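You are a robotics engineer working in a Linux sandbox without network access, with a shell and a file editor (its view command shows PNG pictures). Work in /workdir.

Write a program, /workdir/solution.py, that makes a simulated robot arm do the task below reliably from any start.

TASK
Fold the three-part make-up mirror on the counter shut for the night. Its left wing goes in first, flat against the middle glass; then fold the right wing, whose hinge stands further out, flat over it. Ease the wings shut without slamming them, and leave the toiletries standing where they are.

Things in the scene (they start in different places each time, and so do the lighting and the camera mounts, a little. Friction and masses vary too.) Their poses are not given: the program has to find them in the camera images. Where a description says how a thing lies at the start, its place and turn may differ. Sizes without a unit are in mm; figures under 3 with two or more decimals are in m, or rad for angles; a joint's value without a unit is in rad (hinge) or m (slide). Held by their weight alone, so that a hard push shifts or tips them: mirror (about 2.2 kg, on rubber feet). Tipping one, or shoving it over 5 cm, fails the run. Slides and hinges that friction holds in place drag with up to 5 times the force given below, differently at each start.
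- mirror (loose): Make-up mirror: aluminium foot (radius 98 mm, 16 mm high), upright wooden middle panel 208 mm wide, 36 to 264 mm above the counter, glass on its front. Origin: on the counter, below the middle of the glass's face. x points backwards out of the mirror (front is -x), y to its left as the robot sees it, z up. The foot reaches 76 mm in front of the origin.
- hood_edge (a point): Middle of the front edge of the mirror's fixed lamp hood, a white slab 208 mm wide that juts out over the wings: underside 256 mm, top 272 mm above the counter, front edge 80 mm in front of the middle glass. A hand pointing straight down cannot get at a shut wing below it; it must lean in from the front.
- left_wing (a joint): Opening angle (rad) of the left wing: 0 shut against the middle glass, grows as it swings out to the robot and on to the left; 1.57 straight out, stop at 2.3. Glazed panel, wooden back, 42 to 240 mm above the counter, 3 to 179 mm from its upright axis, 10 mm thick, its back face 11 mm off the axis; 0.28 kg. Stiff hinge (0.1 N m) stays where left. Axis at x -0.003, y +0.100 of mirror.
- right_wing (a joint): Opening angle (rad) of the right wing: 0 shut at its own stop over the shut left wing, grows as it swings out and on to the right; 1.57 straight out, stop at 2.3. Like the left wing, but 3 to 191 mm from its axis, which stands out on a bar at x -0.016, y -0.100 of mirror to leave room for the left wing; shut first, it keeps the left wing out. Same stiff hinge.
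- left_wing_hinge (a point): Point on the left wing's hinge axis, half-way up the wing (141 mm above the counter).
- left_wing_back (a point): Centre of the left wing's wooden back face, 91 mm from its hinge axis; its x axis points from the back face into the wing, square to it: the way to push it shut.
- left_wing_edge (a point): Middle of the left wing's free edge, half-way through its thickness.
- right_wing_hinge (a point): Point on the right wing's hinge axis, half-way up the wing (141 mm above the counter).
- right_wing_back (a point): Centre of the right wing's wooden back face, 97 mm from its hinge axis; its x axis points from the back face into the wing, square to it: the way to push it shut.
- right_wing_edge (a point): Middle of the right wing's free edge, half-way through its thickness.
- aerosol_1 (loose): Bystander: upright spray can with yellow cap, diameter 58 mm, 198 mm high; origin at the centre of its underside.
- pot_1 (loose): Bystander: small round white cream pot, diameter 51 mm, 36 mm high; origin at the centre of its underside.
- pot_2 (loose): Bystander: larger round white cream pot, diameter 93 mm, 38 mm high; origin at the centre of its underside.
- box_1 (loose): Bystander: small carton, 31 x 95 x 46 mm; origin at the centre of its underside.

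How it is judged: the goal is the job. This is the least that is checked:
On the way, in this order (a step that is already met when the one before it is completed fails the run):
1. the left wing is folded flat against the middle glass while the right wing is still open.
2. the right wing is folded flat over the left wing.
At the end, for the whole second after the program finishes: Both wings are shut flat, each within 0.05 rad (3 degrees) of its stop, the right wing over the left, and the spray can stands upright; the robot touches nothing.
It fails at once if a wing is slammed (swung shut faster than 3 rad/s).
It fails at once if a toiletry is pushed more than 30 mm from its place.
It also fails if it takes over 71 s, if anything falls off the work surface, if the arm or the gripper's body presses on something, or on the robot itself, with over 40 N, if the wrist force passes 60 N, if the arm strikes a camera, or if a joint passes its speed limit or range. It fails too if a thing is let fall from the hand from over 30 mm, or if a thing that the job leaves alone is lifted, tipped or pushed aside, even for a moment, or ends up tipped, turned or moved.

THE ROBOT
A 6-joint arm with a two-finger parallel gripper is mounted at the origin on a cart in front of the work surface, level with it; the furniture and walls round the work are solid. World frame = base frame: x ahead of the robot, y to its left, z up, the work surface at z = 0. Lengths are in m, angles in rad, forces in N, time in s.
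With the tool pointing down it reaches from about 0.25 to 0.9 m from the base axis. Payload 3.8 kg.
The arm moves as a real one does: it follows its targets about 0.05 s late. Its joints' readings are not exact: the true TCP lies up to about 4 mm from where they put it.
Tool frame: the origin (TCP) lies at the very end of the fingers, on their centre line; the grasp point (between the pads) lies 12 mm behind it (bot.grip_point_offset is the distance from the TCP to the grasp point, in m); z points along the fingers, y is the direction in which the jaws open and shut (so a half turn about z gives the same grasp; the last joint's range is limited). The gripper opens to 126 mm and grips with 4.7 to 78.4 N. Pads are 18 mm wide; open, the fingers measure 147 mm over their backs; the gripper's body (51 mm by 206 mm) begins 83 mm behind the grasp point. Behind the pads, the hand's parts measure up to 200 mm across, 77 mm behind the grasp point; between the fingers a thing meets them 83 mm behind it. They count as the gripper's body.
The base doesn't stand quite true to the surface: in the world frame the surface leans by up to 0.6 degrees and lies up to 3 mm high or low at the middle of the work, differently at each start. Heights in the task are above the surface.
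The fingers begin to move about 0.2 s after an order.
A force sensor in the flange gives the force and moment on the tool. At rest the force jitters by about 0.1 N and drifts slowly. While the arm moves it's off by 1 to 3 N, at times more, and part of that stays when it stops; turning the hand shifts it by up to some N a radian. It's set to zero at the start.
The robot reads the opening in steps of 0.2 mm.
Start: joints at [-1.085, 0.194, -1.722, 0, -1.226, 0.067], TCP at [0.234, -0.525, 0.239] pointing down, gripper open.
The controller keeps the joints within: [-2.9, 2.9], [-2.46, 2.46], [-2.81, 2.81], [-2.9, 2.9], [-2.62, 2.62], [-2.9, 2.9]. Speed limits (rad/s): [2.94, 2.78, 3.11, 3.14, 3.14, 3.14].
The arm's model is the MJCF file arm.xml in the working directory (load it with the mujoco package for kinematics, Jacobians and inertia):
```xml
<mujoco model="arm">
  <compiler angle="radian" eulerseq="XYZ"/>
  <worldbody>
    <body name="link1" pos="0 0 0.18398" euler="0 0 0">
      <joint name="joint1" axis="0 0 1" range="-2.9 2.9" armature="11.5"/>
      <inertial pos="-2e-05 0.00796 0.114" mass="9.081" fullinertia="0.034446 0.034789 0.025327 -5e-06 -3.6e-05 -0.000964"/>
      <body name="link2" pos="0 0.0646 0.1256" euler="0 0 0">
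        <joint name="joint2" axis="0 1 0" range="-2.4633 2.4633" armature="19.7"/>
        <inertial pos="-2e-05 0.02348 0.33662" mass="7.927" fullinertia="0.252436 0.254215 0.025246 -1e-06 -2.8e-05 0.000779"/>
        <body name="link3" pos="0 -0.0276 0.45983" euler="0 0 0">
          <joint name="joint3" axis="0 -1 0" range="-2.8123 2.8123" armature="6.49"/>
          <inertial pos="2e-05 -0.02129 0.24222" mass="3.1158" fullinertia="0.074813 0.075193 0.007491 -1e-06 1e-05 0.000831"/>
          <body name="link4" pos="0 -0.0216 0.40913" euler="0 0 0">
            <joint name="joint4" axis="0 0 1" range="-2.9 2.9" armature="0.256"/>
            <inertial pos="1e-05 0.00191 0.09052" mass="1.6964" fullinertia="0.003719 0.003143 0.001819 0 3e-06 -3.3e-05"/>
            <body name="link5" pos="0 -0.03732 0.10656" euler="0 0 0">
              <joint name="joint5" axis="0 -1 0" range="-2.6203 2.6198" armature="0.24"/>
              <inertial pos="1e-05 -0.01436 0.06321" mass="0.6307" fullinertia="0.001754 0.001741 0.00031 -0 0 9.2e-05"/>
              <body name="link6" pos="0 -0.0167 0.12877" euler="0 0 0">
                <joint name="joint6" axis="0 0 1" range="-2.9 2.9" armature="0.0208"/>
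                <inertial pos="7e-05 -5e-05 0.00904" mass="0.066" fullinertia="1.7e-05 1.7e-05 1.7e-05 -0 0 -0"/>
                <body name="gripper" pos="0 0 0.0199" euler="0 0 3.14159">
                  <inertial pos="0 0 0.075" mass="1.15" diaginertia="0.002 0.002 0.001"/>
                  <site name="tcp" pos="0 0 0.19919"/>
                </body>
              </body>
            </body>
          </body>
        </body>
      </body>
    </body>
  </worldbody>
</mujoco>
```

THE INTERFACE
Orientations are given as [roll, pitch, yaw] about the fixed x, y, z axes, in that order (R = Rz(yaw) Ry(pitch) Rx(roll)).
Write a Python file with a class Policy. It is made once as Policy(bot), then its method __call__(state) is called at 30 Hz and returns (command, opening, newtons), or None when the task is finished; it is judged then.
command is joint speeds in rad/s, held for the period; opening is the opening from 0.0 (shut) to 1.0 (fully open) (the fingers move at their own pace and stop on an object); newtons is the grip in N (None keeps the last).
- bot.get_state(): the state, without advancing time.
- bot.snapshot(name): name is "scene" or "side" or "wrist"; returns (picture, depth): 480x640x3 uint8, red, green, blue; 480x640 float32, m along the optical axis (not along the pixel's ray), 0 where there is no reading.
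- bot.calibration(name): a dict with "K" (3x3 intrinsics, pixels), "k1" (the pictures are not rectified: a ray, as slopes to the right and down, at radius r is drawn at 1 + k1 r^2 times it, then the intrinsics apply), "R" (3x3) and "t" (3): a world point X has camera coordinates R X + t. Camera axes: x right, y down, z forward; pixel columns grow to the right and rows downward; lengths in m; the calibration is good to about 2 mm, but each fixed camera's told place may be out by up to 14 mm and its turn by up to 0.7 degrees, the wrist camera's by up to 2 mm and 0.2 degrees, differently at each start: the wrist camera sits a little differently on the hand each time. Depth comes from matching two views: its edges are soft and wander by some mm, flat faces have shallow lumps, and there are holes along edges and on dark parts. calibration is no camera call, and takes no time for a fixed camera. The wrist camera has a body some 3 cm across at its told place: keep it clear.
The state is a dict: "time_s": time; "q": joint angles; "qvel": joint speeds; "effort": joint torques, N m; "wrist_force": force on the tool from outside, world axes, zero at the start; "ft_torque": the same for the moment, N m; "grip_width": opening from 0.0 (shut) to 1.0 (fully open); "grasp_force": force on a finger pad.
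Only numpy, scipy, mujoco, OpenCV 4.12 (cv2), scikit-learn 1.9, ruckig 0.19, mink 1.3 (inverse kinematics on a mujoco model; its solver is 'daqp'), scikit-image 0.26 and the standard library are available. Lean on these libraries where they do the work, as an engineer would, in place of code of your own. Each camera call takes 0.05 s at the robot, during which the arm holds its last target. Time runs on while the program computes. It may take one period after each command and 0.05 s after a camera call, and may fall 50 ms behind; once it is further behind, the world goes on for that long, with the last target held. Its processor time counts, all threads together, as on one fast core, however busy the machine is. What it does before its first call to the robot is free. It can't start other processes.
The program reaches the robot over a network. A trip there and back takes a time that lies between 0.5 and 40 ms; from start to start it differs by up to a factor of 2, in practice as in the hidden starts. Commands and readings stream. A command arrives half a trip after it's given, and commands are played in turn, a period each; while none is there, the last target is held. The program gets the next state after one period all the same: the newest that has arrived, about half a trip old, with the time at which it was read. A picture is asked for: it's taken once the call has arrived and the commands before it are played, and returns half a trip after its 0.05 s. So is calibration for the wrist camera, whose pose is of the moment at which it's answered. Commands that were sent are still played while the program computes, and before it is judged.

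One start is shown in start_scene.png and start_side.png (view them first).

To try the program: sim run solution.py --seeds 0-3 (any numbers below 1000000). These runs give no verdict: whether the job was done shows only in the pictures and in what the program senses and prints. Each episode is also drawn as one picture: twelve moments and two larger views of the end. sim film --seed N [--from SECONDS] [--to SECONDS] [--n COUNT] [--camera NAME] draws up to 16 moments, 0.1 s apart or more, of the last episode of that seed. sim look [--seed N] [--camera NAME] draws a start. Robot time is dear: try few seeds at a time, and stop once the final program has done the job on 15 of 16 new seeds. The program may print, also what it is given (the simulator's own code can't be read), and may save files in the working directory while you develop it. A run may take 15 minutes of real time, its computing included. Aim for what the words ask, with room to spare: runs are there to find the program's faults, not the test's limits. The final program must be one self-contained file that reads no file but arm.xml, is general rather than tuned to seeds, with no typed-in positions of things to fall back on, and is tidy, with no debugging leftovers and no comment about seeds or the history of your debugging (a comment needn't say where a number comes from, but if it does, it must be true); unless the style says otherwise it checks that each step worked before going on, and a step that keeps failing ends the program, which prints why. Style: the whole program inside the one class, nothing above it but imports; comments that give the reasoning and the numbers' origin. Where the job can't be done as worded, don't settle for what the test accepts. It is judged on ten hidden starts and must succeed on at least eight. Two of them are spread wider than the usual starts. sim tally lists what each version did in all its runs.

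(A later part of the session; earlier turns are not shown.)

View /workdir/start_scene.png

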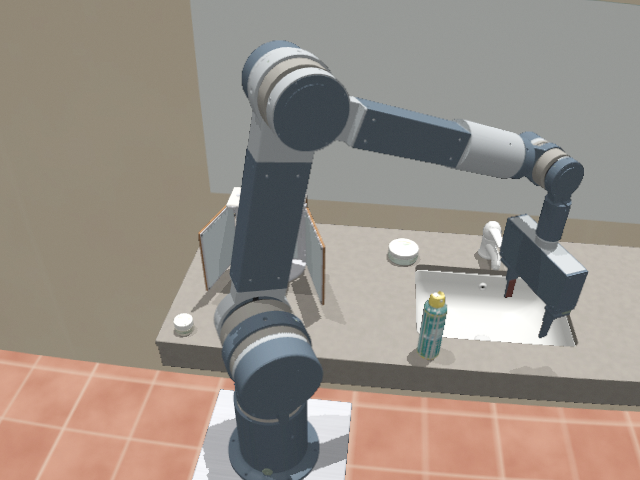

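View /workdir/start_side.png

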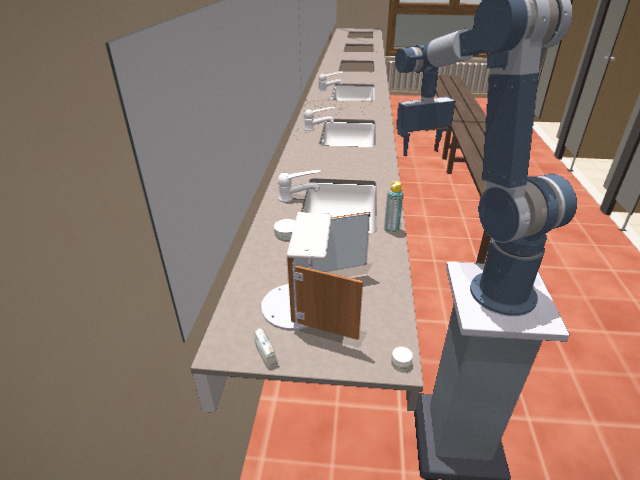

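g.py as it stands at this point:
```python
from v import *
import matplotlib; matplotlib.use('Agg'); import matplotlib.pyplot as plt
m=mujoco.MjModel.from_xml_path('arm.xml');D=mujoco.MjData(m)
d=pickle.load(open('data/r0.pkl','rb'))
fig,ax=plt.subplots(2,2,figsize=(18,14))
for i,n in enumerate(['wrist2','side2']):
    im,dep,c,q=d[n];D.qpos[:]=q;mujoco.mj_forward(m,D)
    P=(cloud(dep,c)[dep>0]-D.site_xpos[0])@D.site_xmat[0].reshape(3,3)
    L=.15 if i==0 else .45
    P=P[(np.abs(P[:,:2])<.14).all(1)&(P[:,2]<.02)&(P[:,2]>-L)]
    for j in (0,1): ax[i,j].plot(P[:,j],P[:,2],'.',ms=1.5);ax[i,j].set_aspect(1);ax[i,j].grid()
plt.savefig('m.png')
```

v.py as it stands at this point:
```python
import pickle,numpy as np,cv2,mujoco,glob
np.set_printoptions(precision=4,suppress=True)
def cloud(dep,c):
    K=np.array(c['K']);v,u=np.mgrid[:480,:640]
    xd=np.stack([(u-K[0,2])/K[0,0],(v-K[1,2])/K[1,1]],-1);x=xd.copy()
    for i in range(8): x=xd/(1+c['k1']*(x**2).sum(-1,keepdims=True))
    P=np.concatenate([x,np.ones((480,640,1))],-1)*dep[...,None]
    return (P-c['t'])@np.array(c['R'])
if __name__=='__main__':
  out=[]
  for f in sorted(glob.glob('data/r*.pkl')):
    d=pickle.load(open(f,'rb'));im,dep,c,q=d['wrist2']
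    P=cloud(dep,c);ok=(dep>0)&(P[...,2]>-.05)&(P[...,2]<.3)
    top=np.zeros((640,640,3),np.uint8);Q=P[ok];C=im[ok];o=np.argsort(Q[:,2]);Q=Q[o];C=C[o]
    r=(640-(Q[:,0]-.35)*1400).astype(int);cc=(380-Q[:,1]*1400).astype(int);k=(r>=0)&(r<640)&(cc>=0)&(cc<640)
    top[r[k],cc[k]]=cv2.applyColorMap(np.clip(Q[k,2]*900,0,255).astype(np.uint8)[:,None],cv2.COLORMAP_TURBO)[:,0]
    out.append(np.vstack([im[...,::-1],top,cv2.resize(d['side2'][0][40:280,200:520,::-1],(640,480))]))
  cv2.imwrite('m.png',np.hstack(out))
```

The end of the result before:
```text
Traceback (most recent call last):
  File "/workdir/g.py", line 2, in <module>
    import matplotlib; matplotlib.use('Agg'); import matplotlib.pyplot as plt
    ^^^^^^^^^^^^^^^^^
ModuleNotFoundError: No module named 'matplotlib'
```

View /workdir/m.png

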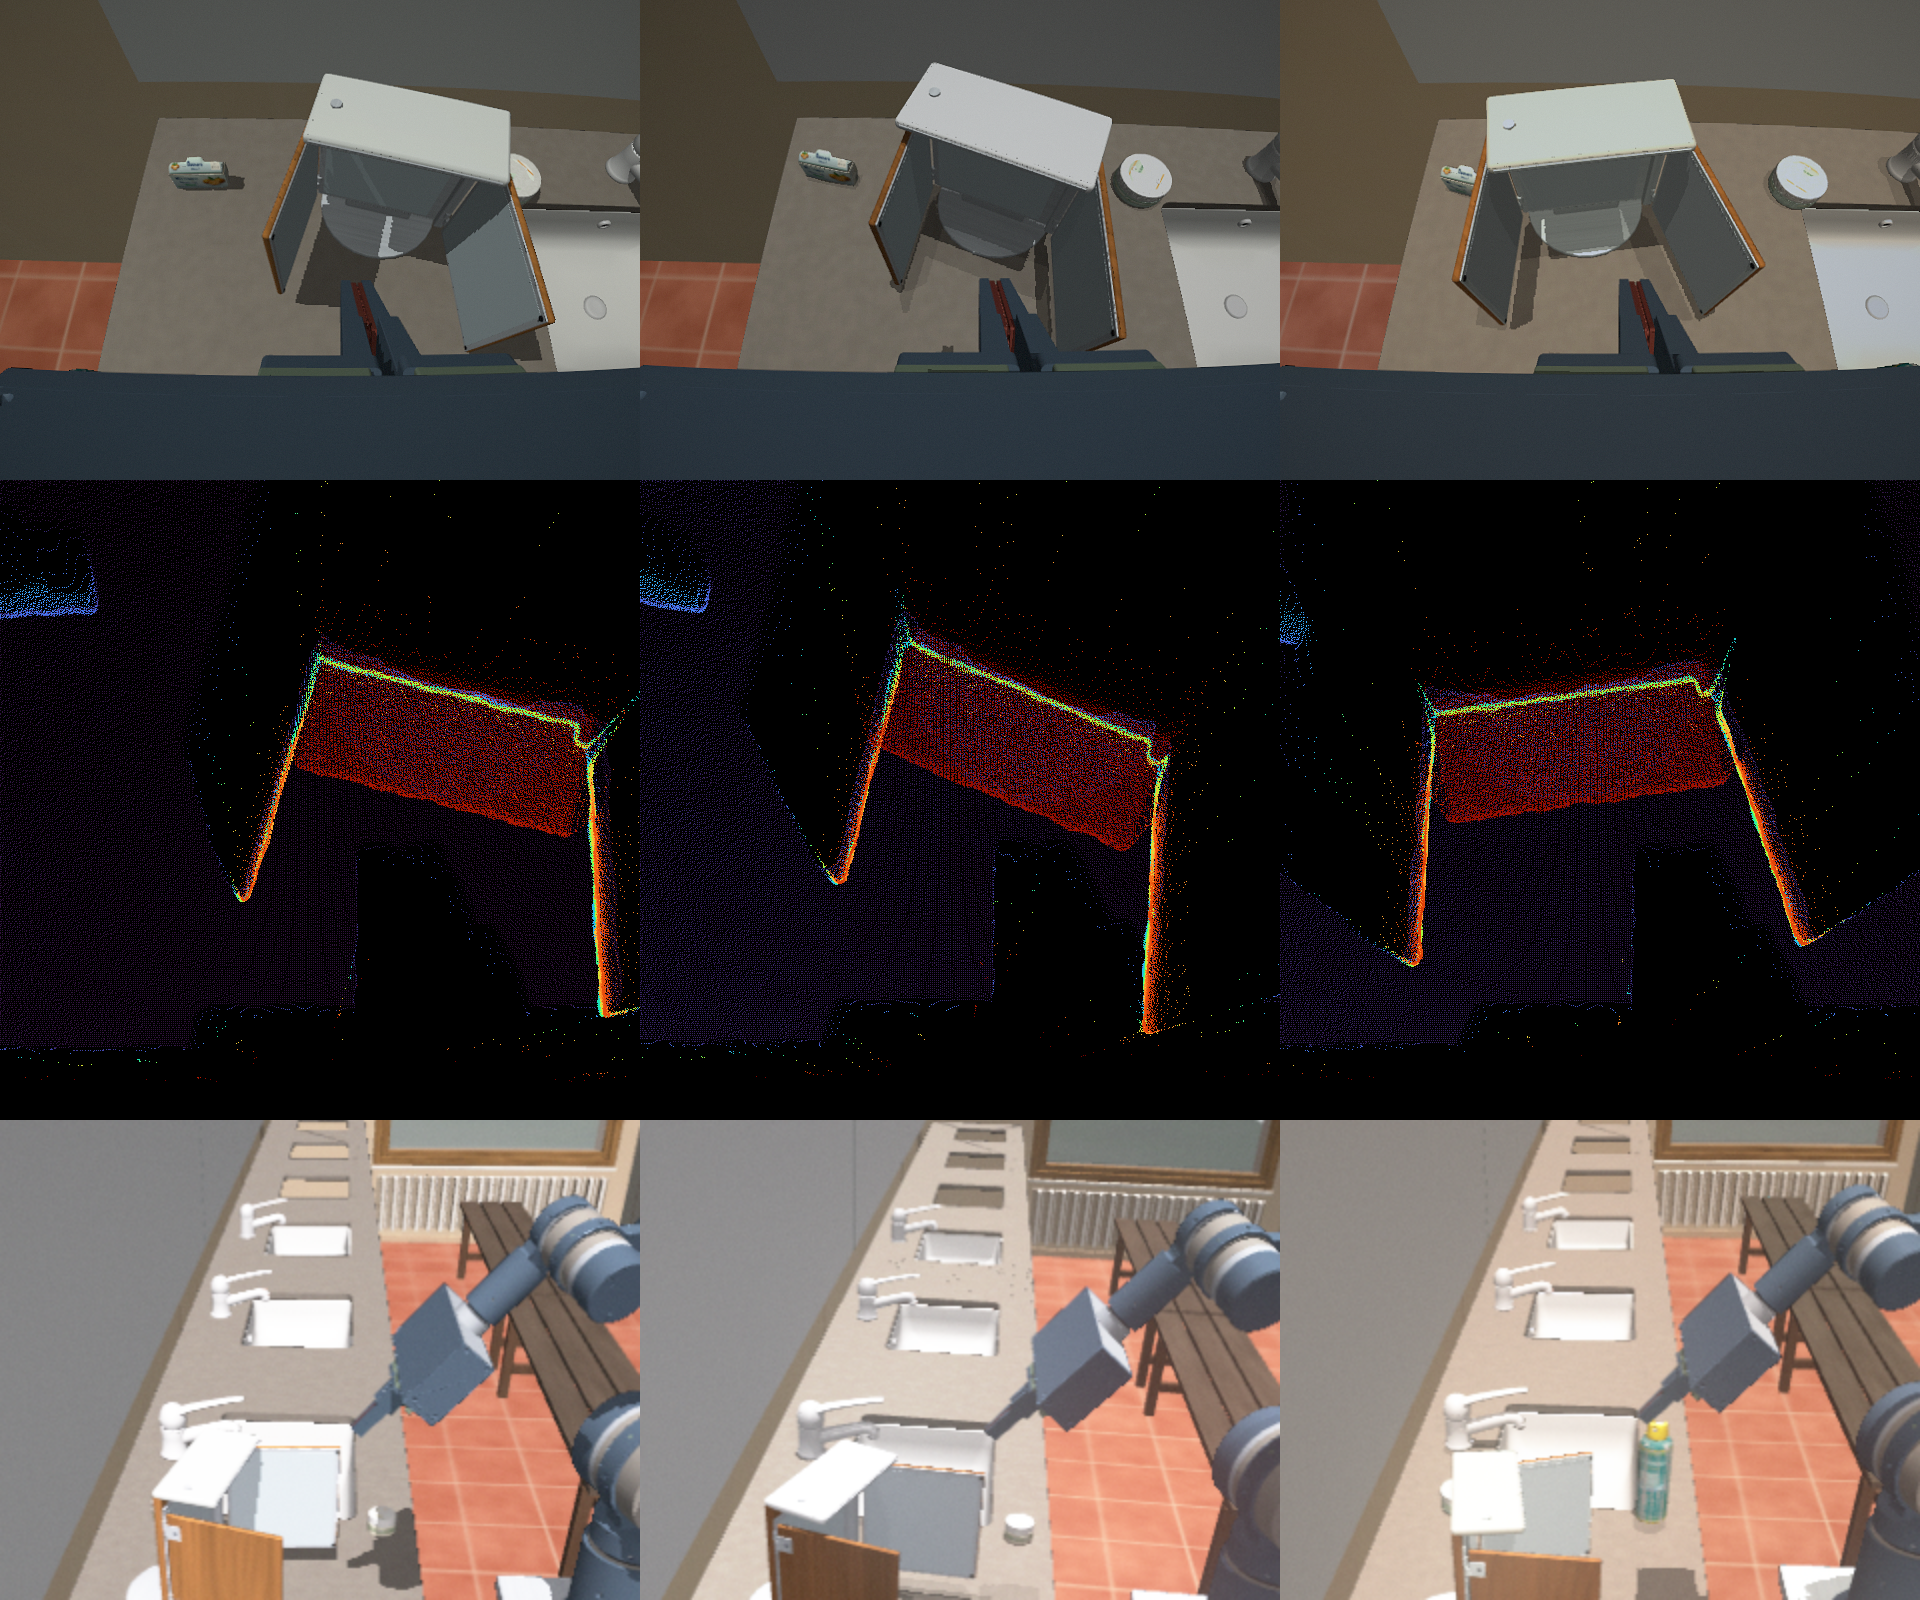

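```bash
cd /workdir; cat > g.py <<'E'
from v import *
m=mujoco.MjModel.from_xml_path('arm.xml');D=mujoco.MjData(m)
d=pickle.load(open('data/r0.pkl','rb'))
for i,n in enumerate(['wrist2','side2']):
    im,dep,c,q=d[n];D.qpos[:]=q;mujoco.mj_forward(m,D)
    P=(cloud(dep,c)[dep>0]-D.site_xpos[0])@D.site_xmat[0].reshape(3,3)
    L,s=(.14,.006) if i==0 else (.42,.02)
    P=P[(np.abs(P[:,:2])<.14).all(1)&(P[:,2]<.02)&(P[:,2]>-L)]
    for z in np.arange(.006,-L,-s):
        Q=P[(P[:,2]<z)&(P[:,2]>z-s)]
        if len(Q)>5: print(round(z,3),len(Q),np.percentile(Q[:,0],[3,50,97]),np.percentile(Q[:,1],[2,98]))
E
python g.py
```

```text
0.006 36 [-0.0533  0.0014  0.0047] [-0.0692  0.0872]
0.0 78 [-0.045   0.0052  0.0065] [-0.1102  0.036 ]
-0.006 145 [-0.0103  0.0058  0.0069] [-0.0073  0.0124]
-0.012 165 [-0.0072  0.0061  0.0068] [-0.0076  0.0165]
-0.018 191 [-0.0012  0.0064  0.0073] [-0.0083  0.0116]
-0.024 260 [-0.0022  0.0065  0.0072] [-0.0084  0.0121]
-0.03 295 [-0.0146  0.006   0.007 ] [-0.0093  0.0175]
-0.036 192 [-0.0235  0.0062  0.0076] [-0.0154  0.0855]
-0.042 181 [-0.01    0.0061  0.0099] [-0.0106  0.0492]
-0.048 443 [-0.0053  0.0055  0.012 ] [-0.0107  0.034 ]
-0.054 516 [-0.0022  0.0115  0.0124] [-0.0339  0.0285]
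-0.06 593 [-0.0046  0.0117  0.0126] [-0.0436  0.0431]
-0.066 628 [-0.0015  0.0116  0.0126] [-0.0422  0.0462]
-0.072 566 [0.0038 0.012  0.013 ] [-0.0691  0.0494]
-0.078 390 [0.007  0.0136 0.0159] [-0.0656  0.0717]
-0.084 1656 [0.0119 0.0176 0.0184] [-0.0544  0.0369]
-0.09 2638 [0.0163 0.0178 0.0186] [-0.0619  0.0358]
-0.096 1028 [0.0182 0.0203 0.0221] [-0.0992  0.0604]
-0.102 7842 [0.022  0.0228 0.0237] [-0.0963  0.0577]
-0.108 11231 [0.022  0.0229 0.0237] [-0.093   0.0534]
-0.114 13057 [0.022  0.0229 0.0238] [-0.0874  0.0483]
-0.12 14851 [0.0219 0.0229 0.0238] [-0.0829  0.0434]
-0.126 16931 [0.0218 0.0229 0.0239] [-0.0786  0.0388]
-0.132 2890 [0.022  0.0231 0.0241] [-0.0769  0.0369]
0.006 42 [-0.08   -0.0005  0.0041] [-0.0148  0.1101]
-0.014 43 [-0.0527 -0.0021  0.0035] [-0.0182  0.1224]
-0.034 64 [-0.0167  0.0014  0.0109] [-0.0276  0.0695]
-0.054 58 [-0.0282  0.0152  0.0219] [-0.0826  0.0615]
-0.074 225 [-0.0211  0.0216  0.0266] [-0.11    0.0768]
-0.094 366 [-0.0179  0.0221  0.0258] [-0.1122  0.0943]
-0.114 393 [-0.0195  0.0215  0.0256] [-0.1115  0.0903]
-0.134 405 [-0.0245  0.0218  0.026 ] [-0.1079  0.0887]
-0.154 441 [-0.0252  0.0219  0.0257] [-0.1071  0.0914]
-0.174 413 [-0.0233  0.0051  0.0216] [-0.1025  0.0845]
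-0.194 159 [-0.0202  0.0057  0.0243] [-0.0304 -0.0009]
-0.214 172 [-0.0172  0.0089  0.0253] [-0.03   -0.0064]
-0.234 175 [-0.0221  0.0085  0.0235] [-0.0295  0.0041]
-0.254 180 [-0.0178  0.007   0.0211] [-0.0293  0.0015]
-0.274 208 [-0.0586 -0.002   0.0196] [-0.0713 -0.0036]
-0.294 531 [-0.0808 -0.0158  0.0238] [-0.1231 -0.008 ]
-0.314 683 [-0.0841 -0.0113  0.0294] [-0.1289 -0.009 ]
-0.334 710 [-0.0846 -0.0131  0.0285] [-0.129  -0.0107]
-0.354 614 [-0.1135 -0.0339  0.015 ] [-0.1207 -0.0071]
-0.374 408 [-0.135  -0.0858 -0.0425] [-0.0574 -0.0053]
-0.394 398 [-0.1363 -0.0874 -0.0585] [-0.0553 -0.0087]
-0.414 104 [-0.1372 -0.1014 -0.0733] [-0.0479 -0.0013]
```

```bash
cd /workdir; cat > solution.py <<'E'
import itertools
from collections import deque, namedtuple

import cv2
import mink
import mujoco
import numpy as np
import ruckig
from scipy.interpolate import CubicSpline
from scipy.optimize import least_squares
from scipy.spatial import cKDTree
from scipy.spatial.transform import Rotation
from sklearn.cluster import DBSCAN


class Policy:
    """Folds the make-up mirror shut: the left wing, then the right wing.

    A fixed camera finds the lamp hood; the wrist camera then fits a box model of the
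    mirror (place, turn, both wing angles) to its depth picture. Each wing is pushed round
    its hinge with the tips of the shut fingers, the hand leaning in under the hood. The
    last millimetres are crept until the wrist feels the stop, and a new look checks the
    wing. The job is one generator that yields a joint speed command per period.
    """

    class Failure(Exception):
        """A step that cannot be done; its text is printed as the reason for giving up."""

    # pose: 4x4, mirror frame to world. angles: wing name -> opening angle.
    Mirror = namedtuple("Mirror", "pose angles")
    # side: +1 if the hinge is on the mirror's +y side. hinge: (x, y) in the mirror frame.
    Wing = namedtuple("Wing", "side hinge length")
    # How a wing is pushed: the fingertips' distance from the hinge and height, the hand's
    # lean from the vertical, how far to the wing's own side the wrist is swung when the
    # wing is shut, and the share of the wing's turn that the hand follows.
    Push = namedtuple("Push", "radius height lean swing follow")

    DT = 1 / 30
    GRIP = 20.0             # N; only keeps the fingers firmly together
    TRIES = 3               # looks per measurement, and pushes per wing

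    # The mirror, from the task's description. Boxes are (low corner, high corner). The
    # panel's thickness is not given; it is the hood's depth seen by the camera less 80 mm.
    HOOD = np.array([[-0.080, -0.104, 0.256], [0.012, 0.104, 0.272]])
    PANEL = np.array([[0.0, -0.104, 0.036], [0.012, 0.104, 0.264]])
    WINGS = {"left": Wing(1, (-0.003, 0.100), 0.179), "right": Wing(-1, (-0.016, -0.100), 0.191)}
    WING_BACK = 0.011       # back face from the hinge axis
    WING_STOP = 2.3
    SHUT = 0.025            # rad; half of the 0.05 allowed, the rest is for measuring error

    # The shut hand in the tool frame as (half size x, half size y, z from, z to): pads and
    # body from the robot's description, the rest rounded up from depth pictures of the hand.
    FINGERS = (0.009, 0.0105, -0.045, 0.0)
    HAND = [(0.014, 0.022, -0.058, -0.045), (0.016, 0.048, -0.075, -0.058),
            (0.020, 0.070, -0.089, -0.075), (0.026, 0.103, -0.190, -0.089),
            (0.032, 0.032, -0.290, -0.190), (0.070, 0.090, -0.400, -0.290)]

    CLEAR_MIN = 0.012       # least gap planned: about twice the arm's 4 mm plus the camera's 2 mm
    CLEAR_AMPLE = 0.030     # a larger gap than this earns a plan nothing
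    STAND_OFF = 0.030       # the fingertips start and end a push this far from the wing
    TRAVEL_HEIGHT = 0.36    # fingertips well over the hood (0.272) and the can (0.198)

    # A wing turns at about 0.5 rad/s under PUSH_SPEED, a sixth of a slam. At CREEP_SPEED
    # the 0.15 s or so that sensing and stopping take is under 1 mm.
    TRAVEL_SPEED, PUSH_SPEED, CREEP_SPEED = 0.30, 0.065, 0.005
    JOINT_SPEED = 1.1       # rad/s, under half of the lowest limit
    CREEP_ZONE = 0.008      # the stop is felt for this far either side of where it was seen

    # The mirror weighs 22 N on a 98 mm foot, so some 12 N at wing height would tip it. The
    # hinge drags with up to 0.5 N m, 3 to 5 N at the fingertips. The sensor's zero wanders
    # as the hand turns, so both limits are rises over the force of a moment before.
    STOP_FORCE = 2.5
    BUMP_FORCE = 9.0

    def __init__(self, bot):
        self.bot = bot
        self.model = mujoco.MjModel.from_xml_path("arm.xml")
        self.arm = mink.Configuration(self.model)
        self.finger_points = self.box_points([self.FINGERS])
        self.hand_points = self.box_points(self.HAND)
        self.forces = deque(maxlen=30)      # the last second of wrist forces
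        self.state = None
        self.target = None                  # joint target: the sum of the commands so far
        self.camera_in_tool = None
        self.obstacles = None
        self.job = self.run()

    def __call__(self, state):
        self.state = state
        self.forces.append(np.array(state["wrist_force"]))
        try:
            speeds = next(self.job, None)
        except self.Failure as reason:
            print(f"Giving up: {reason}")
            return None
        return None if speeds is None else (speeds, 0.0, self.GRIP)

    # ------------------------------------------------------------------ the job

    def run(self):
        self.target = np.array(self.state["q"], dtype=float)
        tool = self.tool_pose(self.target)
        self.camera_in_tool = np.linalg.inv(tool) @ self.camera_pose(self.bot.calibration("wrist"))

        # Rising first takes the hand out of the heights in which things are looked for.
        yield from self.travel(self.line(self.target, [0, 0, self.TRAVEL_HEIGHT + 0.03 - tool[2, 3]]))
        rough = self.survey()
        lookout = self.lookout(rough)
        yield from self.travel(np.linspace(self.target, lookout, 30))
        mirror = yield from self.measure(list(self.WINGS))

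        # Once the right wing is pushed it hides the left one, which is then not measured.
        mirror = yield from self.fold("left", mirror, lookout, ["left", "right"])
        mirror = yield from self.fold("right", mirror, lookout, ["right"])
        print("Both wings are shut.")

    def fold(self, name, mirror, lookout, in_view):
        """Pushes one wing until a look shows it shut; returns the mirror as last seen."""
        for _ in range(self.TRIES):
            way_in, sweep, gaps = self.plan(name, mirror, lookout)
            yield from self.travel(way_in)

            # Slow down in step with the gap that is left, to a creep before the stop.
            speed = np.clip(self.CREEP_SPEED + 2.0 * (gaps - self.CREEP_ZONE),
                            self.CREEP_SPEED, self.PUSH_SPEED)
            inwards = mirror.pose[:3, 0]
            outcome = "no stop felt"
            for place in self.schedule(sweep, speed):
                gap = np.interp(place.index, np.arange(len(gaps)), gaps)
                if self.bumped():
                    outcome = "blocked"
                    break
                if gap < self.CREEP_ZONE and -self.force_rise() @ inwards > self.STOP_FORCE:
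                    outcome = "stop felt"
                    break
                yield self.command(place.q)
            yield from self.rest(0.1)

            yield from self.travel(self.way_out(self.target, lookout), guard_after=0.6)
            mirror = yield from self.measure(in_view, mirror)
            angle = mirror.angles[name]
            print(f"{name} wing: {outcome} {gap * 1000:.1f} mm before its expected stop, "
                  f"now seen at {angle:.3f} rad")
            if angle < self.SHUT:
                return mirror
        raise self.Failure(f"the {name} wing is still {angle:.2f} rad open after {self.TRIES} pushes")

    # ------------------------------------------------------------------ seeing

    @staticmethod
    def camera_pose(calibration):
        pose = np.eye(4)
        pose[:3, :3], pose[:3, 3] = calibration["R"], calibration["t"]
        return np.linalg.inv(pose)

    @staticmethod
    def apply(pose, points):
        return points @ pose[:3, :3].T + pose[:3, 3]

    @staticmethod
    def thin(points, cell):
        """Keeps one point per cubic cell, so that near and far faces weigh alike."""
        keys = np.floor(points / cell).astype(np.int64) @ [1 << 40, 1 << 20, 1]
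        return points[np.unique(keys, return_index=True)[1]]

    def cloud(self, camera):
        """One depth picture in the counter's frame, in which z is the height above it.

        Returns the points that stand on the counter within reach, the camera's place, and
        the counter frame's pose in the world.
        """
        _, depth = self.bot.snapshot(camera)
        calibration = self.bot.calibration(camera)
        # Soft depth edges leave points in mid-air; they show as steps of over 4 % in 2 pixels.
        step = cv2.morphologyEx(depth, cv2.MORPH_GRADIENT, np.ones((3, 3), np.uint8))
        rows, columns = np.nonzero((depth > 0) & (step < 0.04 * depth))
        slopes = cv2.undistortPoints(np.c_[columns, rows].astype(np.float32)[:, None],
                                     np.array(calibration["K"]),
                                     np.array([calibration["k1"], 0, 0, 0]))[:, 0]
        eye = self.camera_pose(calibration)
        points = self.apply(eye, np.c_[slopes, np.ones(len(slopes))] * depth[rows, columns, None])
        # Nearer than 0.23 m is the robot's own base; its reach ends at 0.9 m.
        reach = np.hypot(points[:, 0], points[:, 1])
        points = points[(reach > 0.23) & (reach < 1.0) & (points[:, 2] > -0.04) & (points[:, 2] < 0.33)]

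        low = self.thin(points[points[:, 2] < 0.04], 0.01)
        if len(low) < 200:
            raise self.Failure(f"the {camera} camera does not see the counter")
        a, b, c = least_squares(lambda p: low[:, :2] @ p[:2] + p[2] - low[:, 2],
                                [0, 0, np.median(low[:, 2])], loss="cauchy", f_scale=0.002).x
        counter = np.eye(4)
        counter[:3, :3], counter[2, 3] = Rotation.from_rotvec([b, -a, 0]).as_matrix(), c
        level = np.linalg.inv(counter)
        points = self.apply(level, points)
        # Pots, carton and the mirror's foot are under 50 mm; the hand never goes that low.
        points = points[(points[:, 2] > 0.055) & (points[:, 2] < 0.29)]
        return self.thin(points, 0.004), self.apply(level, eye[:3, 3]), counter

    def find_hood(self, points):
        """The mirror's rough (x, y, yaw) from the hood-sized patch at the hood's height."""
        top = points[np.abs(points[:, 2] - self.HOOD[1, 2]) < 0.012, :2].astype(np.float32)
        if len(top) < 100:
            return None
        size = (self.HOOD[1] - self.HOOD[0])[:2]
        labels = DBSCAN(eps=0.012, min_samples=6).fit_predict(top)
        best, least = None, 0.06        # depth and width together may be off by this much
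        for label in range(labels.max() + 1):
            centre, sides, degrees = cv2.minAreaRect(top[labels == label])
            misfit = np.abs(np.sort(sides) - size).sum()
            if misfit < least:
                # The mirror's x runs along the short side, away from the robot.
                yaw = np.radians(degrees) + (np.pi / 2 if sides[0] > sides[1] else 0)
                yaw = (yaw + np.pi / 2) % np.pi - np.pi / 2
                origin = centre - self.HOOD[:, 0].mean() * np.array([np.cos(yaw), np.sin(yaw)])
                best, least = np.r_[origin, yaw], misfit
        return best

    @staticmethod
    def planar(x, y, yaw):
        c, s = np.cos(yaw), np.sin(yaw)
        return np.array([[c, -s, 0, x], [s, c, 0, y], [0, 0, 1, 0], [0, 0, 0, 1]])

    def wing_part(self, name, angle):
        """A wing as (frame, box). The frame is on the hinge, its x into the wing's back."""
        wing = self.WINGS[name]
        y_low, y_high = sorted([-wing.side * 0.003, -wing.side * wing.length])
        box = np.array([[-self.WING_BACK, y_low, 0.042], [0.010 - self.WING_BACK, y_high, 0.240]])
        return self.planar(*wing.hinge, -wing.side * angle), box

    def parts(self, angles):
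        """The mirror's boxes in its own frame, the hood first."""
        return ([(np.eye(4), self.HOOD), (np.eye(4), self.PANEL)]
                + [self.wing_part(name, angle) for name, angle in angles.items()])

    def box_distance(self, parts, points):
        """Each point's distance from the nearest box, 0 inside one."""
        distances = []
        for frame, box in parts:
            local = self.apply(np.linalg.inv(frame), points)
            distances.append(np.linalg.norm(local - np.clip(local, *box), axis=-1))
        return np.min(distances, axis=0)

    def face_distance(self, parts, points, eye):
        """Each point's distance from the nearest face that is turned to the camera.

        Leaving out the other faces keeps a thin wing from being fitted by its far side.
        """
        faces = []
        for frame, box in parts:
            local_eye = self.apply(np.linalg.inv(frame), eye)
            for axis in range(3):
                if not box[0, axis] < local_eye[axis] < box[1, axis]:
                    face = box.copy()
                    face[:, axis] = np.clip(local_eye[axis], *box[:, axis])
                    faces.append((frame, face))
        return self.box_distance(faces, points)

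    def fit_mirror(self, points, eye, in_view, angles):
        """Fits the place and the wings in view: (pose on the counter, angles), or None."""
        place = self.find_hood(points)
        if place is None:
            return None
        # No wing reaches further than 0.31 m from the origin.
        points = points[np.linalg.norm(points[:, :2] - place[:2], axis=1) < 0.31]
        points = points[::len(points) // 2500 + 1]

        def distances(place, parts):
            to_mirror = np.linalg.inv(self.planar(*place))
            return self.face_distance(parts, self.apply(to_mirror, points), self.apply(to_mirror, eye))

        # Start each wing at the angle at which it explains most of what hood and panel do not.
        unexplained = np.minimum(distances(place, self.parts({})), 0.015)
        scan = np.arange(0, self.WING_STOP + 0.01, 0.05)
        start = [min(scan, key=lambda a: np.minimum(
            unexplained, distances(place, [self.wing_part(name, a)])).sum()) for name in in_view]
        fit = least_squares(lambda p: distances(p[:3], self.parts(dict(zip(in_view, p[3:])))),
                            np.r_[place, start], loss="cauchy", f_scale=0.002,
                            x_scale=[1, 1] + [7] * (1 + len(in_view)), max_nfev=25)
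        place, seen = fit.x[:3], dict(zip(in_view, fit.x[3:]))
        # Believe the fit only if most points lie on the model and each wing has its share.
        support = [np.mean(distances(place, [self.wing_part(*wing)]) < 0.004) for wing in seen.items()]
        if np.mean(fit.fun < 0.005) < 0.6 or min(support) < 0.01:
            return None
        return self.planar(*place), {**angles, **seen}

    def survey(self):
        """Finds the mirror roughly, and all else that stands tall, with the fixed cameras."""
        rough, tall = None, []
        for camera in ("side", "scene"):        # the arm hides less from the side camera
            points, _, counter = self.cloud(camera)
            tall.append(self.apply(counter, points))
            if rough is None:
                place = self.find_hood(points)
                rough = None if place is None else counter @ self.planar(*place)
        if rough is None:
            raise self.Failure("neither fixed camera shows the mirror's hood")
        # Whatever stands where the wings can swing is the mirror itself; the 45 mm margin
        # covers the fixed cameras' errors (14 mm, and 0.7 degrees over 1.5 m).
        tall = self.thin(np.vstack(tall), 0.01)
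        swept = self.parts({}) + [self.wing_part(name, angle) for name in self.WINGS
                                  for angle in np.linspace(0, self.WING_STOP, 13)]
        tall = tall[self.box_distance(swept, self.apply(np.linalg.inv(rough), tall)) > 0.045]
        # Stray depth points have no neighbours.
        tall = tall[cKDTree(tall).query_ball_point(tall, 0.025, return_length=True) >= 6]
        self.obstacles = cKDTree(tall)
        return rough

    def measure(self, in_view, before=None):
        """The mirror as the wrist camera sees it from rest."""
        for _ in range(self.TRIES):
            yield from self.rest(0.3)
            points, eye, counter = self.cloud("wrist")
            fit = self.fit_mirror(points, eye, in_view, before.angles if before else {})
            if fit:
                return self.Mirror(counter @ fit[0], fit[1])
        raise self.Failure("the wrist camera's picture does not fit the mirror")

    # ------------------------------------------------------------------ planning

    @staticmethod
    def box_points(boxes):
        """Points at most 20 mm apart on the surfaces of boxes centred on the tool's axis."""
        clouds = []
        for half_x, half_y, z_low, z_high in boxes:
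            low, high = np.array([-half_x, -half_y, z_low]), np.array([half_x, half_y, z_high])
            axes = [np.linspace(a, b, int(np.ceil((b - a) / 0.02)) + 1) for a, b in zip(low, high)]
            grid = np.array(list(itertools.product(*axes)))
            clouds.append(grid[((grid == low) | (grid == high)).any(axis=1)])
        return np.vstack(clouds)

    @staticmethod
    def leaning(heading, lean):
        """Tool rotation: leaning from the vertical towards heading, jaws level, camera on top."""
        return Rotation.from_euler("ZYX", [heading, -lean, np.pi]).as_matrix()

    def tool_pose(self, q):
        self.arm.update(q)
        return self.arm.get_transform_frame_to_world("tcp", "site").as_matrix()

    def solve(self, pose, seed):
        """The joint angles nearest to seed that put the tool at pose."""
        task = mink.FrameTask("tcp", "site", position_cost=1.0, orientation_cost=0.3, lm_damping=0.3)
        task.set_target(mink.SE3.from_matrix(pose))
        self.arm.update(seed)
        for _ in range(60):
            if np.linalg.norm(task.compute_error(self.arm)) < 5e-5:
                return self.arm.q
            self.arm.integrate_inplace(mink.solve_ik(self.arm, [task], 1.0, "daqp", damping=1e-8), 1.0)
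        raise self.Failure("a pose is out of the arm's reach")

    def track(self, poses, seed):
        path = []
        for pose in poses:
            seed = self.solve(pose, seed)
            path.append(seed)
        return np.array(path)

    def line(self, q, shift):
        """Joint path that moves the hand by shift without turning it."""
        poses = np.tile(self.tool_pose(q), (8, 1, 1))
        poses[:, :3, 3] += np.linspace(0, 1, 8)[:, None] * shift
        return self.track(poses, q)

    def lookout(self, rough):
        """Joints for looking at the mirror from in front and above.

        From 0.28 m before the glass and 0.57 m up the camera sees the lower half of a shut
        wing past the hood, and both open wings past the hand. It faces the mirror only
        half-way, as the wrist would otherwise be swung round close by the base axis.
        """
        origin = rough[:3, 3]
        bearing = np.arctan2(origin[1], origin[0])
        heading = (bearing + np.arctan2(rough[1, 0], rough[0, 0])) / 2
        eye = origin + [-0.28 * np.cos(heading), -0.28 * np.sin(heading), 0.57]
        pose = np.eye(4)
        pose[:3, :3] = self.leaning(heading, np.radians(37))
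        pose[:3, 3] = eye - pose[:3, :3] @ self.camera_in_tool[:3, 3]
        return self.solve(pose, np.array([bearing, -0.6, -2.3, 0, -0.9, 0]))      # elbow up

    def push_poses(self, name, mirror, push, angles):
        """Tool poses at which the fingertips touch the wing's back at the given angles."""
        side = self.WINGS[name].side
        poses = []
        for angle in angles:
            wing = self.wing_part(name, angle)[0]
            # The hand's turn dies away as the wing shuts, which keeps the force zero steady.
            turned = max(angle, 0) ** 2 / (abs(angle) + 0.3)
            pose = np.eye(4)
            pose[:3, :3] = self.leaning(-side * (push.swing + push.follow * turned), push.lean)
            # It is the tips' leading corner that touches, not the TCP between them.
            corner = np.abs(wing[:3, 0] @ pose[:3, :2]) @ self.FINGERS[:2]
            pose[:3, 3] = self.apply(wing, np.array(
                [-self.WING_BACK - corner, -side * push.radius, push.height]))
            poses.append(mirror.pose @ pose)
        return poses

    def clearance(self, mirror, poses, points):
        """The least gap between points of the hand, at the poses, and anything seen."""
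        points = np.vstack([self.apply(pose, points) for pose in poses])
        points = points[points[:, 2] < 0.33]        # higher ones are amply clear of everything
        if not len(points):
            return np.inf
        local = self.apply(np.linalg.inv(mirror.pose), points)
        # Obstacles get 20 mm more, for the fixed cameras' errors.
        return min(self.box_distance(self.parts(mirror.angles), local).min(),
                   self.obstacles.query(points, distance_upper_bound=0.06)[0].min() - 0.020)

    def way_out(self, q, lookout):
        """Joint path from a pose at a wing to the lookout: back, then up and over.

        The wrist bends one way at the wings and the other way at the lookout. Its three
        joints are therefore blended directly, through the singularity between, and the
        first three joints hold the fingertips on a Bezier curve.
        """
        tool = self.tool_pose(q)
        start, end = tool[:3, 3], self.tool_pose(lookout)[:3, 3]
        back = start - 0.13 * tool[:3, 2]
        above = np.r_[back[:2], self.TRAVEL_HEIGHT + 0.06]
        u = np.linspace(0, 1, 25)[:, None]
        tips = (1 - u) ** 3 * start + 3 * u * (1 - u) ** 2 * back + 3 * u * u * (1 - u) * above + u ** 3 * end
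        path = q + u * (lookout - q)
        for joints, tip in zip(path[1:-1], tips[1:-1]):
            for _ in range(6):
                pose = self.tool_pose(joints)
                jacobian = pose[:3, :3] @ self.arm.get_frame_jacobian("tcp", "site")[:3, :3]
                joints[:3] += np.clip(np.linalg.solve(jacobian, tip - pose[:3, 3]), -0.3, 0.3)
        return path

    def usable(self, path):
        """Whether a joint path is smooth and stays 0.08 rad inside the joints' ranges."""
        return (np.all(np.abs(path) < self.model.jnt_range[:, 1] - 0.08)
                and np.abs(np.diff(path, axis=0)).max() < 0.3)

    def plan(self, name, mirror, lookout):
        """Picks the push with most room round the hand that the arm can make.

        Returns the joint path from the lookout to behind the wing, the joint path of the
        push, and for each point of that the fingertips' way still to go to the stop.
        """
        def moved(angle):
            return mirror._replace(angles={**mirror.angles, name: angle})

        def merit(push):
            angles = np.linspace(0, mirror.angles[name], 7)
            room = min(self.clearance(moved(angle), [pose], self.hand_points) for angle, pose
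                       in zip(angles, self.push_poses(name, mirror, push, angles)))
            # Far out and low down the push is least likely to shift or rock the mirror.
            bonus = 0.08 * push.radius - 0.03 * push.height - 0.002 * abs(push.swing)
            return min(room, self.CLEAR_AMPLE) + bonus if room > self.CLEAR_MIN else 0

        # Leans of 55 degrees and more pass under the hood, and are well off the wrist's
        # singularity, which lies at about 33 degrees here.
        pushes = [self.Push(*values) for values in itertools.product(
            (0.15, 0.125, 0.10), (0.13, 0.16), np.radians([55, 65]), (0.0, 0.3, 0.6), (0.55, 0.8))]
        ranked = sorted(((merit(push), push) for push in pushes), reverse=True)
        whole_hand = np.vstack([self.finger_points, self.hand_points])
        for push in [push for score, push in ranked if score > 0]:
            # Closer spacing towards the stop, where the speed changes.
            first = mirror.angles[name] * push.radius + self.STAND_OFF
            u = np.linspace(0, 1, 60)
            gaps = -self.CREEP_ZONE + (first + self.CREEP_ZONE) * (0.2 * u + 0.8 * u * u)
            poses = self.push_poses(name, mirror, push, gaps / push.radius)
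            try:
                # Solved from the shut end, with the wrist bent upwards.
                sweep = self.track(poses, np.array([lookout[0], 0, -2.4, 0, 0.5, 0]))[::-1]
            except self.Failure:
                continue
            if not self.usable(sweep) or sweep[:, 4].min() < 0.2:
                continue
            way_in, way_out = self.way_out(sweep[0], lookout)[::-1], self.way_out(sweep[-1], lookout)
            # The way out starts in touch with the wing, so its first points are not held to a gap.
            if self.usable(way_in) and self.usable(way_out) and min(
                    self.clearance(mirror, map(self.tool_pose, way_in), whole_hand),
                    self.clearance(moved(0), map(self.tool_pose, way_out[3:]), whole_hand)) > self.CLEAR_MIN:
                return way_in, sweep, gaps[::-1]
        raise self.Failure(f"there is no room for the hand to push the {name} wing shut")

    # ------------------------------------------------------------------ moving

    Place = namedtuple("Place", "index q")

    def schedule(self, path, speed):
        """Yields a place on the joint path for each period, from rest to rest.

        The path is laid out over the time it would take at the fingertips' speed (one
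        value, or one per point) and the joint speed; ruckig eases that clock in and out.
        """
        tips = np.array([self.tool_pose(q)[:3, 3] for q in path])
        steps = np.maximum(
            np.linalg.norm(np.diff(tips, axis=0), axis=1) / np.broadcast_to(speed, len(path))[1:],
            np.abs(np.diff(path, axis=0)).max(axis=1) / self.JOINT_SPEED)
        clock = np.r_[0, np.cumsum(steps + 1e-6)]
        spline = CubicSpline(clock, path)
        ease = ruckig.InputParameter(1)
        ease.current_position, ease.target_position = [0.0], [clock[-1]]
        ease.max_velocity, ease.max_acceleration, ease.max_jerk = [1.0], [2.0], [8.0]
        trajectory = ruckig.Trajectory(1)
        ruckig.Ruckig(1).calculate(ease, trajectory)
        for time in np.arange(self.DT, trajectory.duration + self.DT, self.DT):
            now = trajectory.at_time(min(time, trajectory.duration))[0][0]
            yield self.Place(np.interp(now, clock, np.arange(len(path))), spline(now))

    def command(self, q):
        speeds = (q - self.target) / self.DT
        self.target = q
        return speeds

    def rest(self, seconds):
        for _ in range(round(seconds / self.DT)):
            yield np.zeros(6)

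    def force_rise(self):
        """The wrist force now, less its median over the last second but for the newest 0.2 s."""
        forces = np.array(self.forces)
        return forces[-2:].mean(axis=0) - np.median(forces[:max(len(forces) - 6, 1)], axis=0)

    def bumped(self):
        return np.linalg.norm(self.force_rise()) > self.BUMP_FORCE

    def travel(self, path, guard_after=0.0):
        """Moves through free space; guard_after allows for letting go of a wing first."""
        for period, place in enumerate(self.schedule(path, self.TRAVEL_SPEED)):
            if period * self.DT >= guard_after and self.bumped():
                raise self.Failure("the hand met something on its way")
            yield self.command(place.q)
E
cat > off.py <<'E'
import pickle,glob,time,numpy as np,sys
np.set_printoptions(precision=4,suppress=True,linewidth=160)
from solution import Policy
class Bot:
    def __init__(s,d): s.d=d
    def key(s,n): return 'wrist2' if n=='wrist' else n
    def snapshot(s,n): return s.d[s.key(n)][:2]
    def calibration(s,n): return s.d[s.key(n)][2]
def load(f):
    d=pickle.load(open(f,'rb'));p=Policy(Bot(d))
    p.camera_in_tool=np.linalg.inv(p.tool_pose(d['wrist2'][3]))@p.camera_pose(d['wrist2'][2]);return p
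if __name__=='__main__':
  for f in sorted(glob.glob('data/r*.pkl')):
    p=load(f);t=time.process_time();r=p.survey();print('rough',r[:3,3],np.arctan2(r[1,0],r[0,0]),time.process_time()-t,p.obstacles.n)
    O=p.obstacles.data;print('obst',np.unique(np.round(O[O[:,0]<.82]/.1).astype(int),axis=0).tolist())
    t=time.process_time();pts,eye,c=p.cloud('wrist');T,a=p.fit_mirror(pts,eye,['left','right'],{});m=p.Mirror(c@T,a)
    print(m.pose[:3,3],np.arctan2(T[1,0],T[0,0]),a,time.process_time()-t,c[2])
    L=p.apply(np.linalg.inv(T),pts);h=L[(L[:,2]>.262)&(np.abs(L[:,0])<.1)];print('hood',np.percentile(h,[1,50,99],axis=0).T.ravel())
    g=L[(np.abs(L[:,1])<.07)&(L[:,2]<.2)&(abs(L[:,0])<.02)];print('glass',np.median(g[:,0]),np.std(g[:,0]))
    lo=p.lookout(r);print(lo)
    for n in('left','right'):
        t=time.process_time();wi,sw,g=p.plan(n,m,lo);print(n,sw[0],sw[-1],time.process_time()-t,[len(list(p.schedule(wi,.3)))/30])
        m.angles[n]=0
E
OMP_NUM_THREADS=1 python off.py
```

```text
rough [ 0.6756 -0.0354 -0.0171] -0.250266287632926 0.610759936 5663
obst [[2, -6, 2], [2, -6, 3], [2, -5, 2], [2, -5, 3], [3, -5, 2], [3, -5, 3], [3, 3, 1], [3, 3, 2], [4, 3, 0], [4, 3, 1], [4, 3, 2], [6, -5, 0], [6, -5, 1], [7, -5, 0], [7, -5, 1], [7, 3, 0], [8, -6, 1], [8, -5, 0], [8, -5, 1]]
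Traceback (most recent call last):
  File "/workdir/off.py", line 16, in <module>
    t=time.process_time();pts,eye,c=p.cloud('wrist');T,a=p.fit_mirror(pts,eye,['left','right'],{});m=p.Mirror(c@T,a)
                                                     ^^^
TypeError: cannot unpack non-iterable NoneType object
```

```bash
cd /workdir; cat > dbg.py <<'E'
from off import *
import cv2
from sklearn.cluster import DBSCAN
out=[]
for f in sorted(glob.glob('data/r*.pkl')):
    p=load(f);pts,eye,c=p.cloud('wrist');print(c,len(pts),p.find_hood(pts))
    top=pts[np.abs(pts[:,2]-.272)<.012,:2].astype(np.float32);l=DBSCAN(eps=.012,min_samples=6).fit_predict(top)
    for k in range(l.max()+1):print((l==k).sum(),cv2.minAreaRect(top[l==k]))
    im=np.zeros((640,640,3),np.uint8);Q=pts
    r=(640-(Q[:,0]-.4)*1200).astype(int);cc=(320-Q[:,1]*1200).astype(int);k=(r>=0)&(r<640)&(cc>=0)&(cc<640)
    im[r[k],cc[k]]=cv2.applyColorMap(np.clip(Q[k,2]*800,0,255).astype(np.uint8)[:,None],cv2.COLORMAP_TURBO)[:,0];out.append(im)
cv2.imwrite('m.png',np.hstack(out))
E
python dbg.py
```

View /workdir/m.png

```text
[[ 1.     -0.     -0.0006  0.    ]
 [-0.      0.9999 -0.0134  0.    ]
 [ 0.0006  0.0134  0.9999 -0.0026]
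 [ 0.      0.      0.      1.    ]] 23762 [ 0.6537 -0.0536 -0.2447]
1691 ((0.6207501888275146, -0.045409709215164185), (0.20390695333480835, 0.09314581006765366), 75.97834014892578)
268 ((0.8636693358421326, -0.3180661201477051), (0.2068990021944046, 0.008640317246317863), 89.7096176147461)
[[ 1.     -0.     -0.0034  0.    ]
 [-0.      0.9999 -0.0136  0.    ]
 [ 0.0034  0.0136  0.9999  0.0018]
 [ 0.      0.      0.      1.    ]] 24102 [ 0.6529 -0.011  -0.3994]
2083 ((0.6215993762016296, 0.002180330455303192), (0.20059794187545776, 0.09244581311941147), 67.11360168457031)
154 ((0.8632940053939819, -0.3474885821342468), (0.14587262272834778, 0.007584632374346256), 88.943603515625)
[[ 1.      0.      0.0042  0.    ]
 [ 0.      1.     -0.007   0.    ]
 [-0.0042  0.007   1.      0.0063]
 [ 0.      0.      0.      1.    ]] 24038 [0.6532 0.0649 0.1389]
1454 ((0.6195192337036133, 0.0601499006152153), (0.0935005396604538, 0.20051059126853943), 7.958407878875732)
144 ((0.8604679107666016, -0.34316951036453247), (0.14652101695537567, 0.008565776981413364), 88.04170227050781)
```

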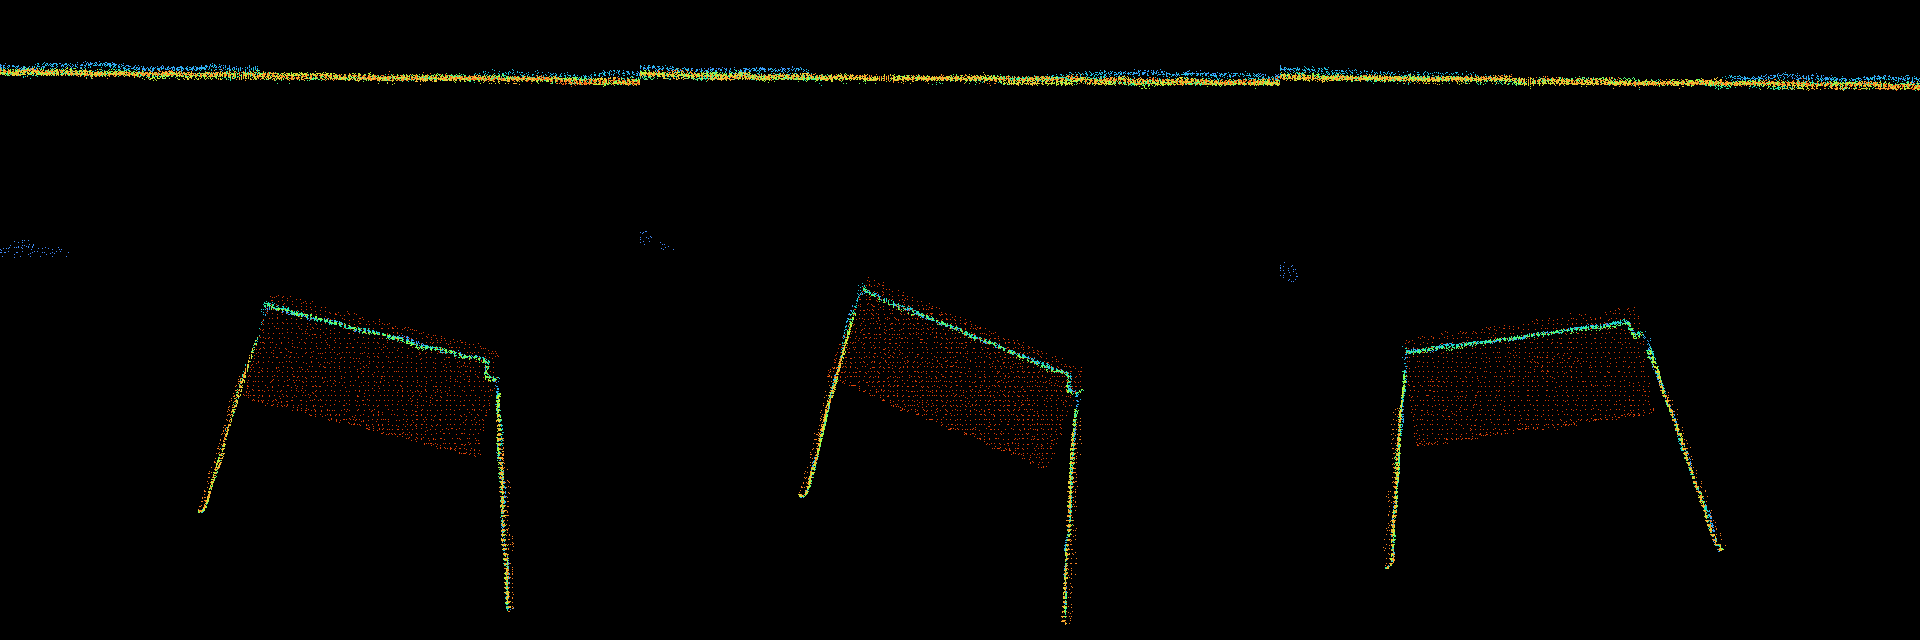

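```bash
cd /workdir; python - <<'E'
s=open('solution.py').read()
s=s.replace('''        # No wing reaches further than 0.31 m from the origin.
        points = points[np.linalg.norm(points[:, :2] - place[:2], axis=1) < 0.31]
        points = points[::len(points) // 2500 + 1]
''','''        points = points[self.within_swing(self.planar(*place), points, 0.025)]
        points = points[::len(points) // 2500 + 1]
''')
s=s.replace('''        # Whatever stands where the wings can swing is the mirror itself; the 45 mm margin
        # covers the fixed cameras' errors (14 mm, and 0.7 degrees over 1.5 m).
        tall = self.thin(np.vstack(tall), 0.01)
        swept = self.parts({}) + [self.wing_part(name, angle) for name in self.WINGS
                                  for angle in np.linspace(0, self.WING_STOP, 13)]
        tall = tall[self.box_distance(swept, self.apply(np.linalg.inv(rough), tall)) > 0.045]
''','''        # Whatever stands where the wings can swing is the mirror itself. The margin covers
        # the fixed cameras' errors: 14 mm, and 0.7 degrees over 1.5 m, for each of the two.
        tall = self.thin(np.vstack(tall), 0.01)
        tall = tall[~self.within_swing(rough, tall, 0.06)]
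''')
s=s.replace('''    def face_distance(''','''    def within_swing(self, pose, points, margin):
        """Which points lie within margin of the mirror with its wings at any angle."""
        swept = self.parts({}) + [self.wing_part(name, angle) for name in self.WINGS
                                  for angle in np.linspace(0, self.WING_STOP, 13)]
        return self.box_distance(swept, self.apply(np.linalg.inv(pose), points)) < margin

    def face_distance(''')
open('solution.py','w').write(s)
E
OMP_NUM_THREADS=1 python off.py
cat > dbg.py <<'E'
from off import *
from v import cloud
import cv2
out=[]
for f in sorted(glob.glob('data/r*.pkl')):
    p=load(f);pts,eye,c=p.cloud('wrist');d=p.bot.d['wrist2'];P=p.apply(np.linalg.inv(c),cloud(d[1],d[2]))
    z=P[...,2]; z=np.where(z>.25,z-.272,z)
    out.append(cv2.applyColorMap(np.clip(128+z*25000,0,255).astype(np.uint8),cv2.COLORMAP_TURBO))
cv2.imwrite('m.png',np.hstack(out))
E
python dbg.py
```

View /workdir/m.png

```text
rough [ 0.6756 -0.0354 -0.0171] -0.250266287632926 0.5290307349999999 5663
obst [[2, -6, 2], [2, -6, 3], [2, -5, 2], [2, -5, 3], [3, -5, 2], [3, -5, 3], [3, 3, 1], [3, 3, 2], [4, 3, 0], [4, 3, 1], [4, 3, 2], [6, -5, 0], [6, -5, 1], [7, -5, 0], [7, -5, 1], [7, 3, 0], [8, -6, 1], [8, -5, 0], [8, -5, 1]]
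[ 0.6539 -0.0531 -0.0029] -0.24897464523621715 {'left': np.float64(1.618981763615118), 'right': np.float64(1.8715784361583905)} 0.27897037300000016 [ 0.0006  0.0134  0.9999 -0.0026]
hood [-0.0794 -0.0393  0.0107 -0.0988 -0.0002  0.1     0.2668  0.2731  0.2751]
glass -0.00022886653501286158 0.0011204855658817662
[ 0.2029 -0.6678 -2.3277 -0.273  -0.885   0.4627]
Traceback (most recent call last):
  File "/workdir/off.py", line 22, in <module>
    t=time.process_time();wi,sw,g=p.plan(n,m,lo);print(n,sw[0],sw[-1],time.process_time()-t,[len(list(p.schedule(wi,.3)))/30])
                                  ~~~~~~^^^^^^^^
  File "/workdir/solution.py", line 479, in plan
    raise self.Failure(f"there is no room for the hand to push the {name} wing shut")
solution.Policy.Failure: there is no room for the hand to push the left wing shut
```

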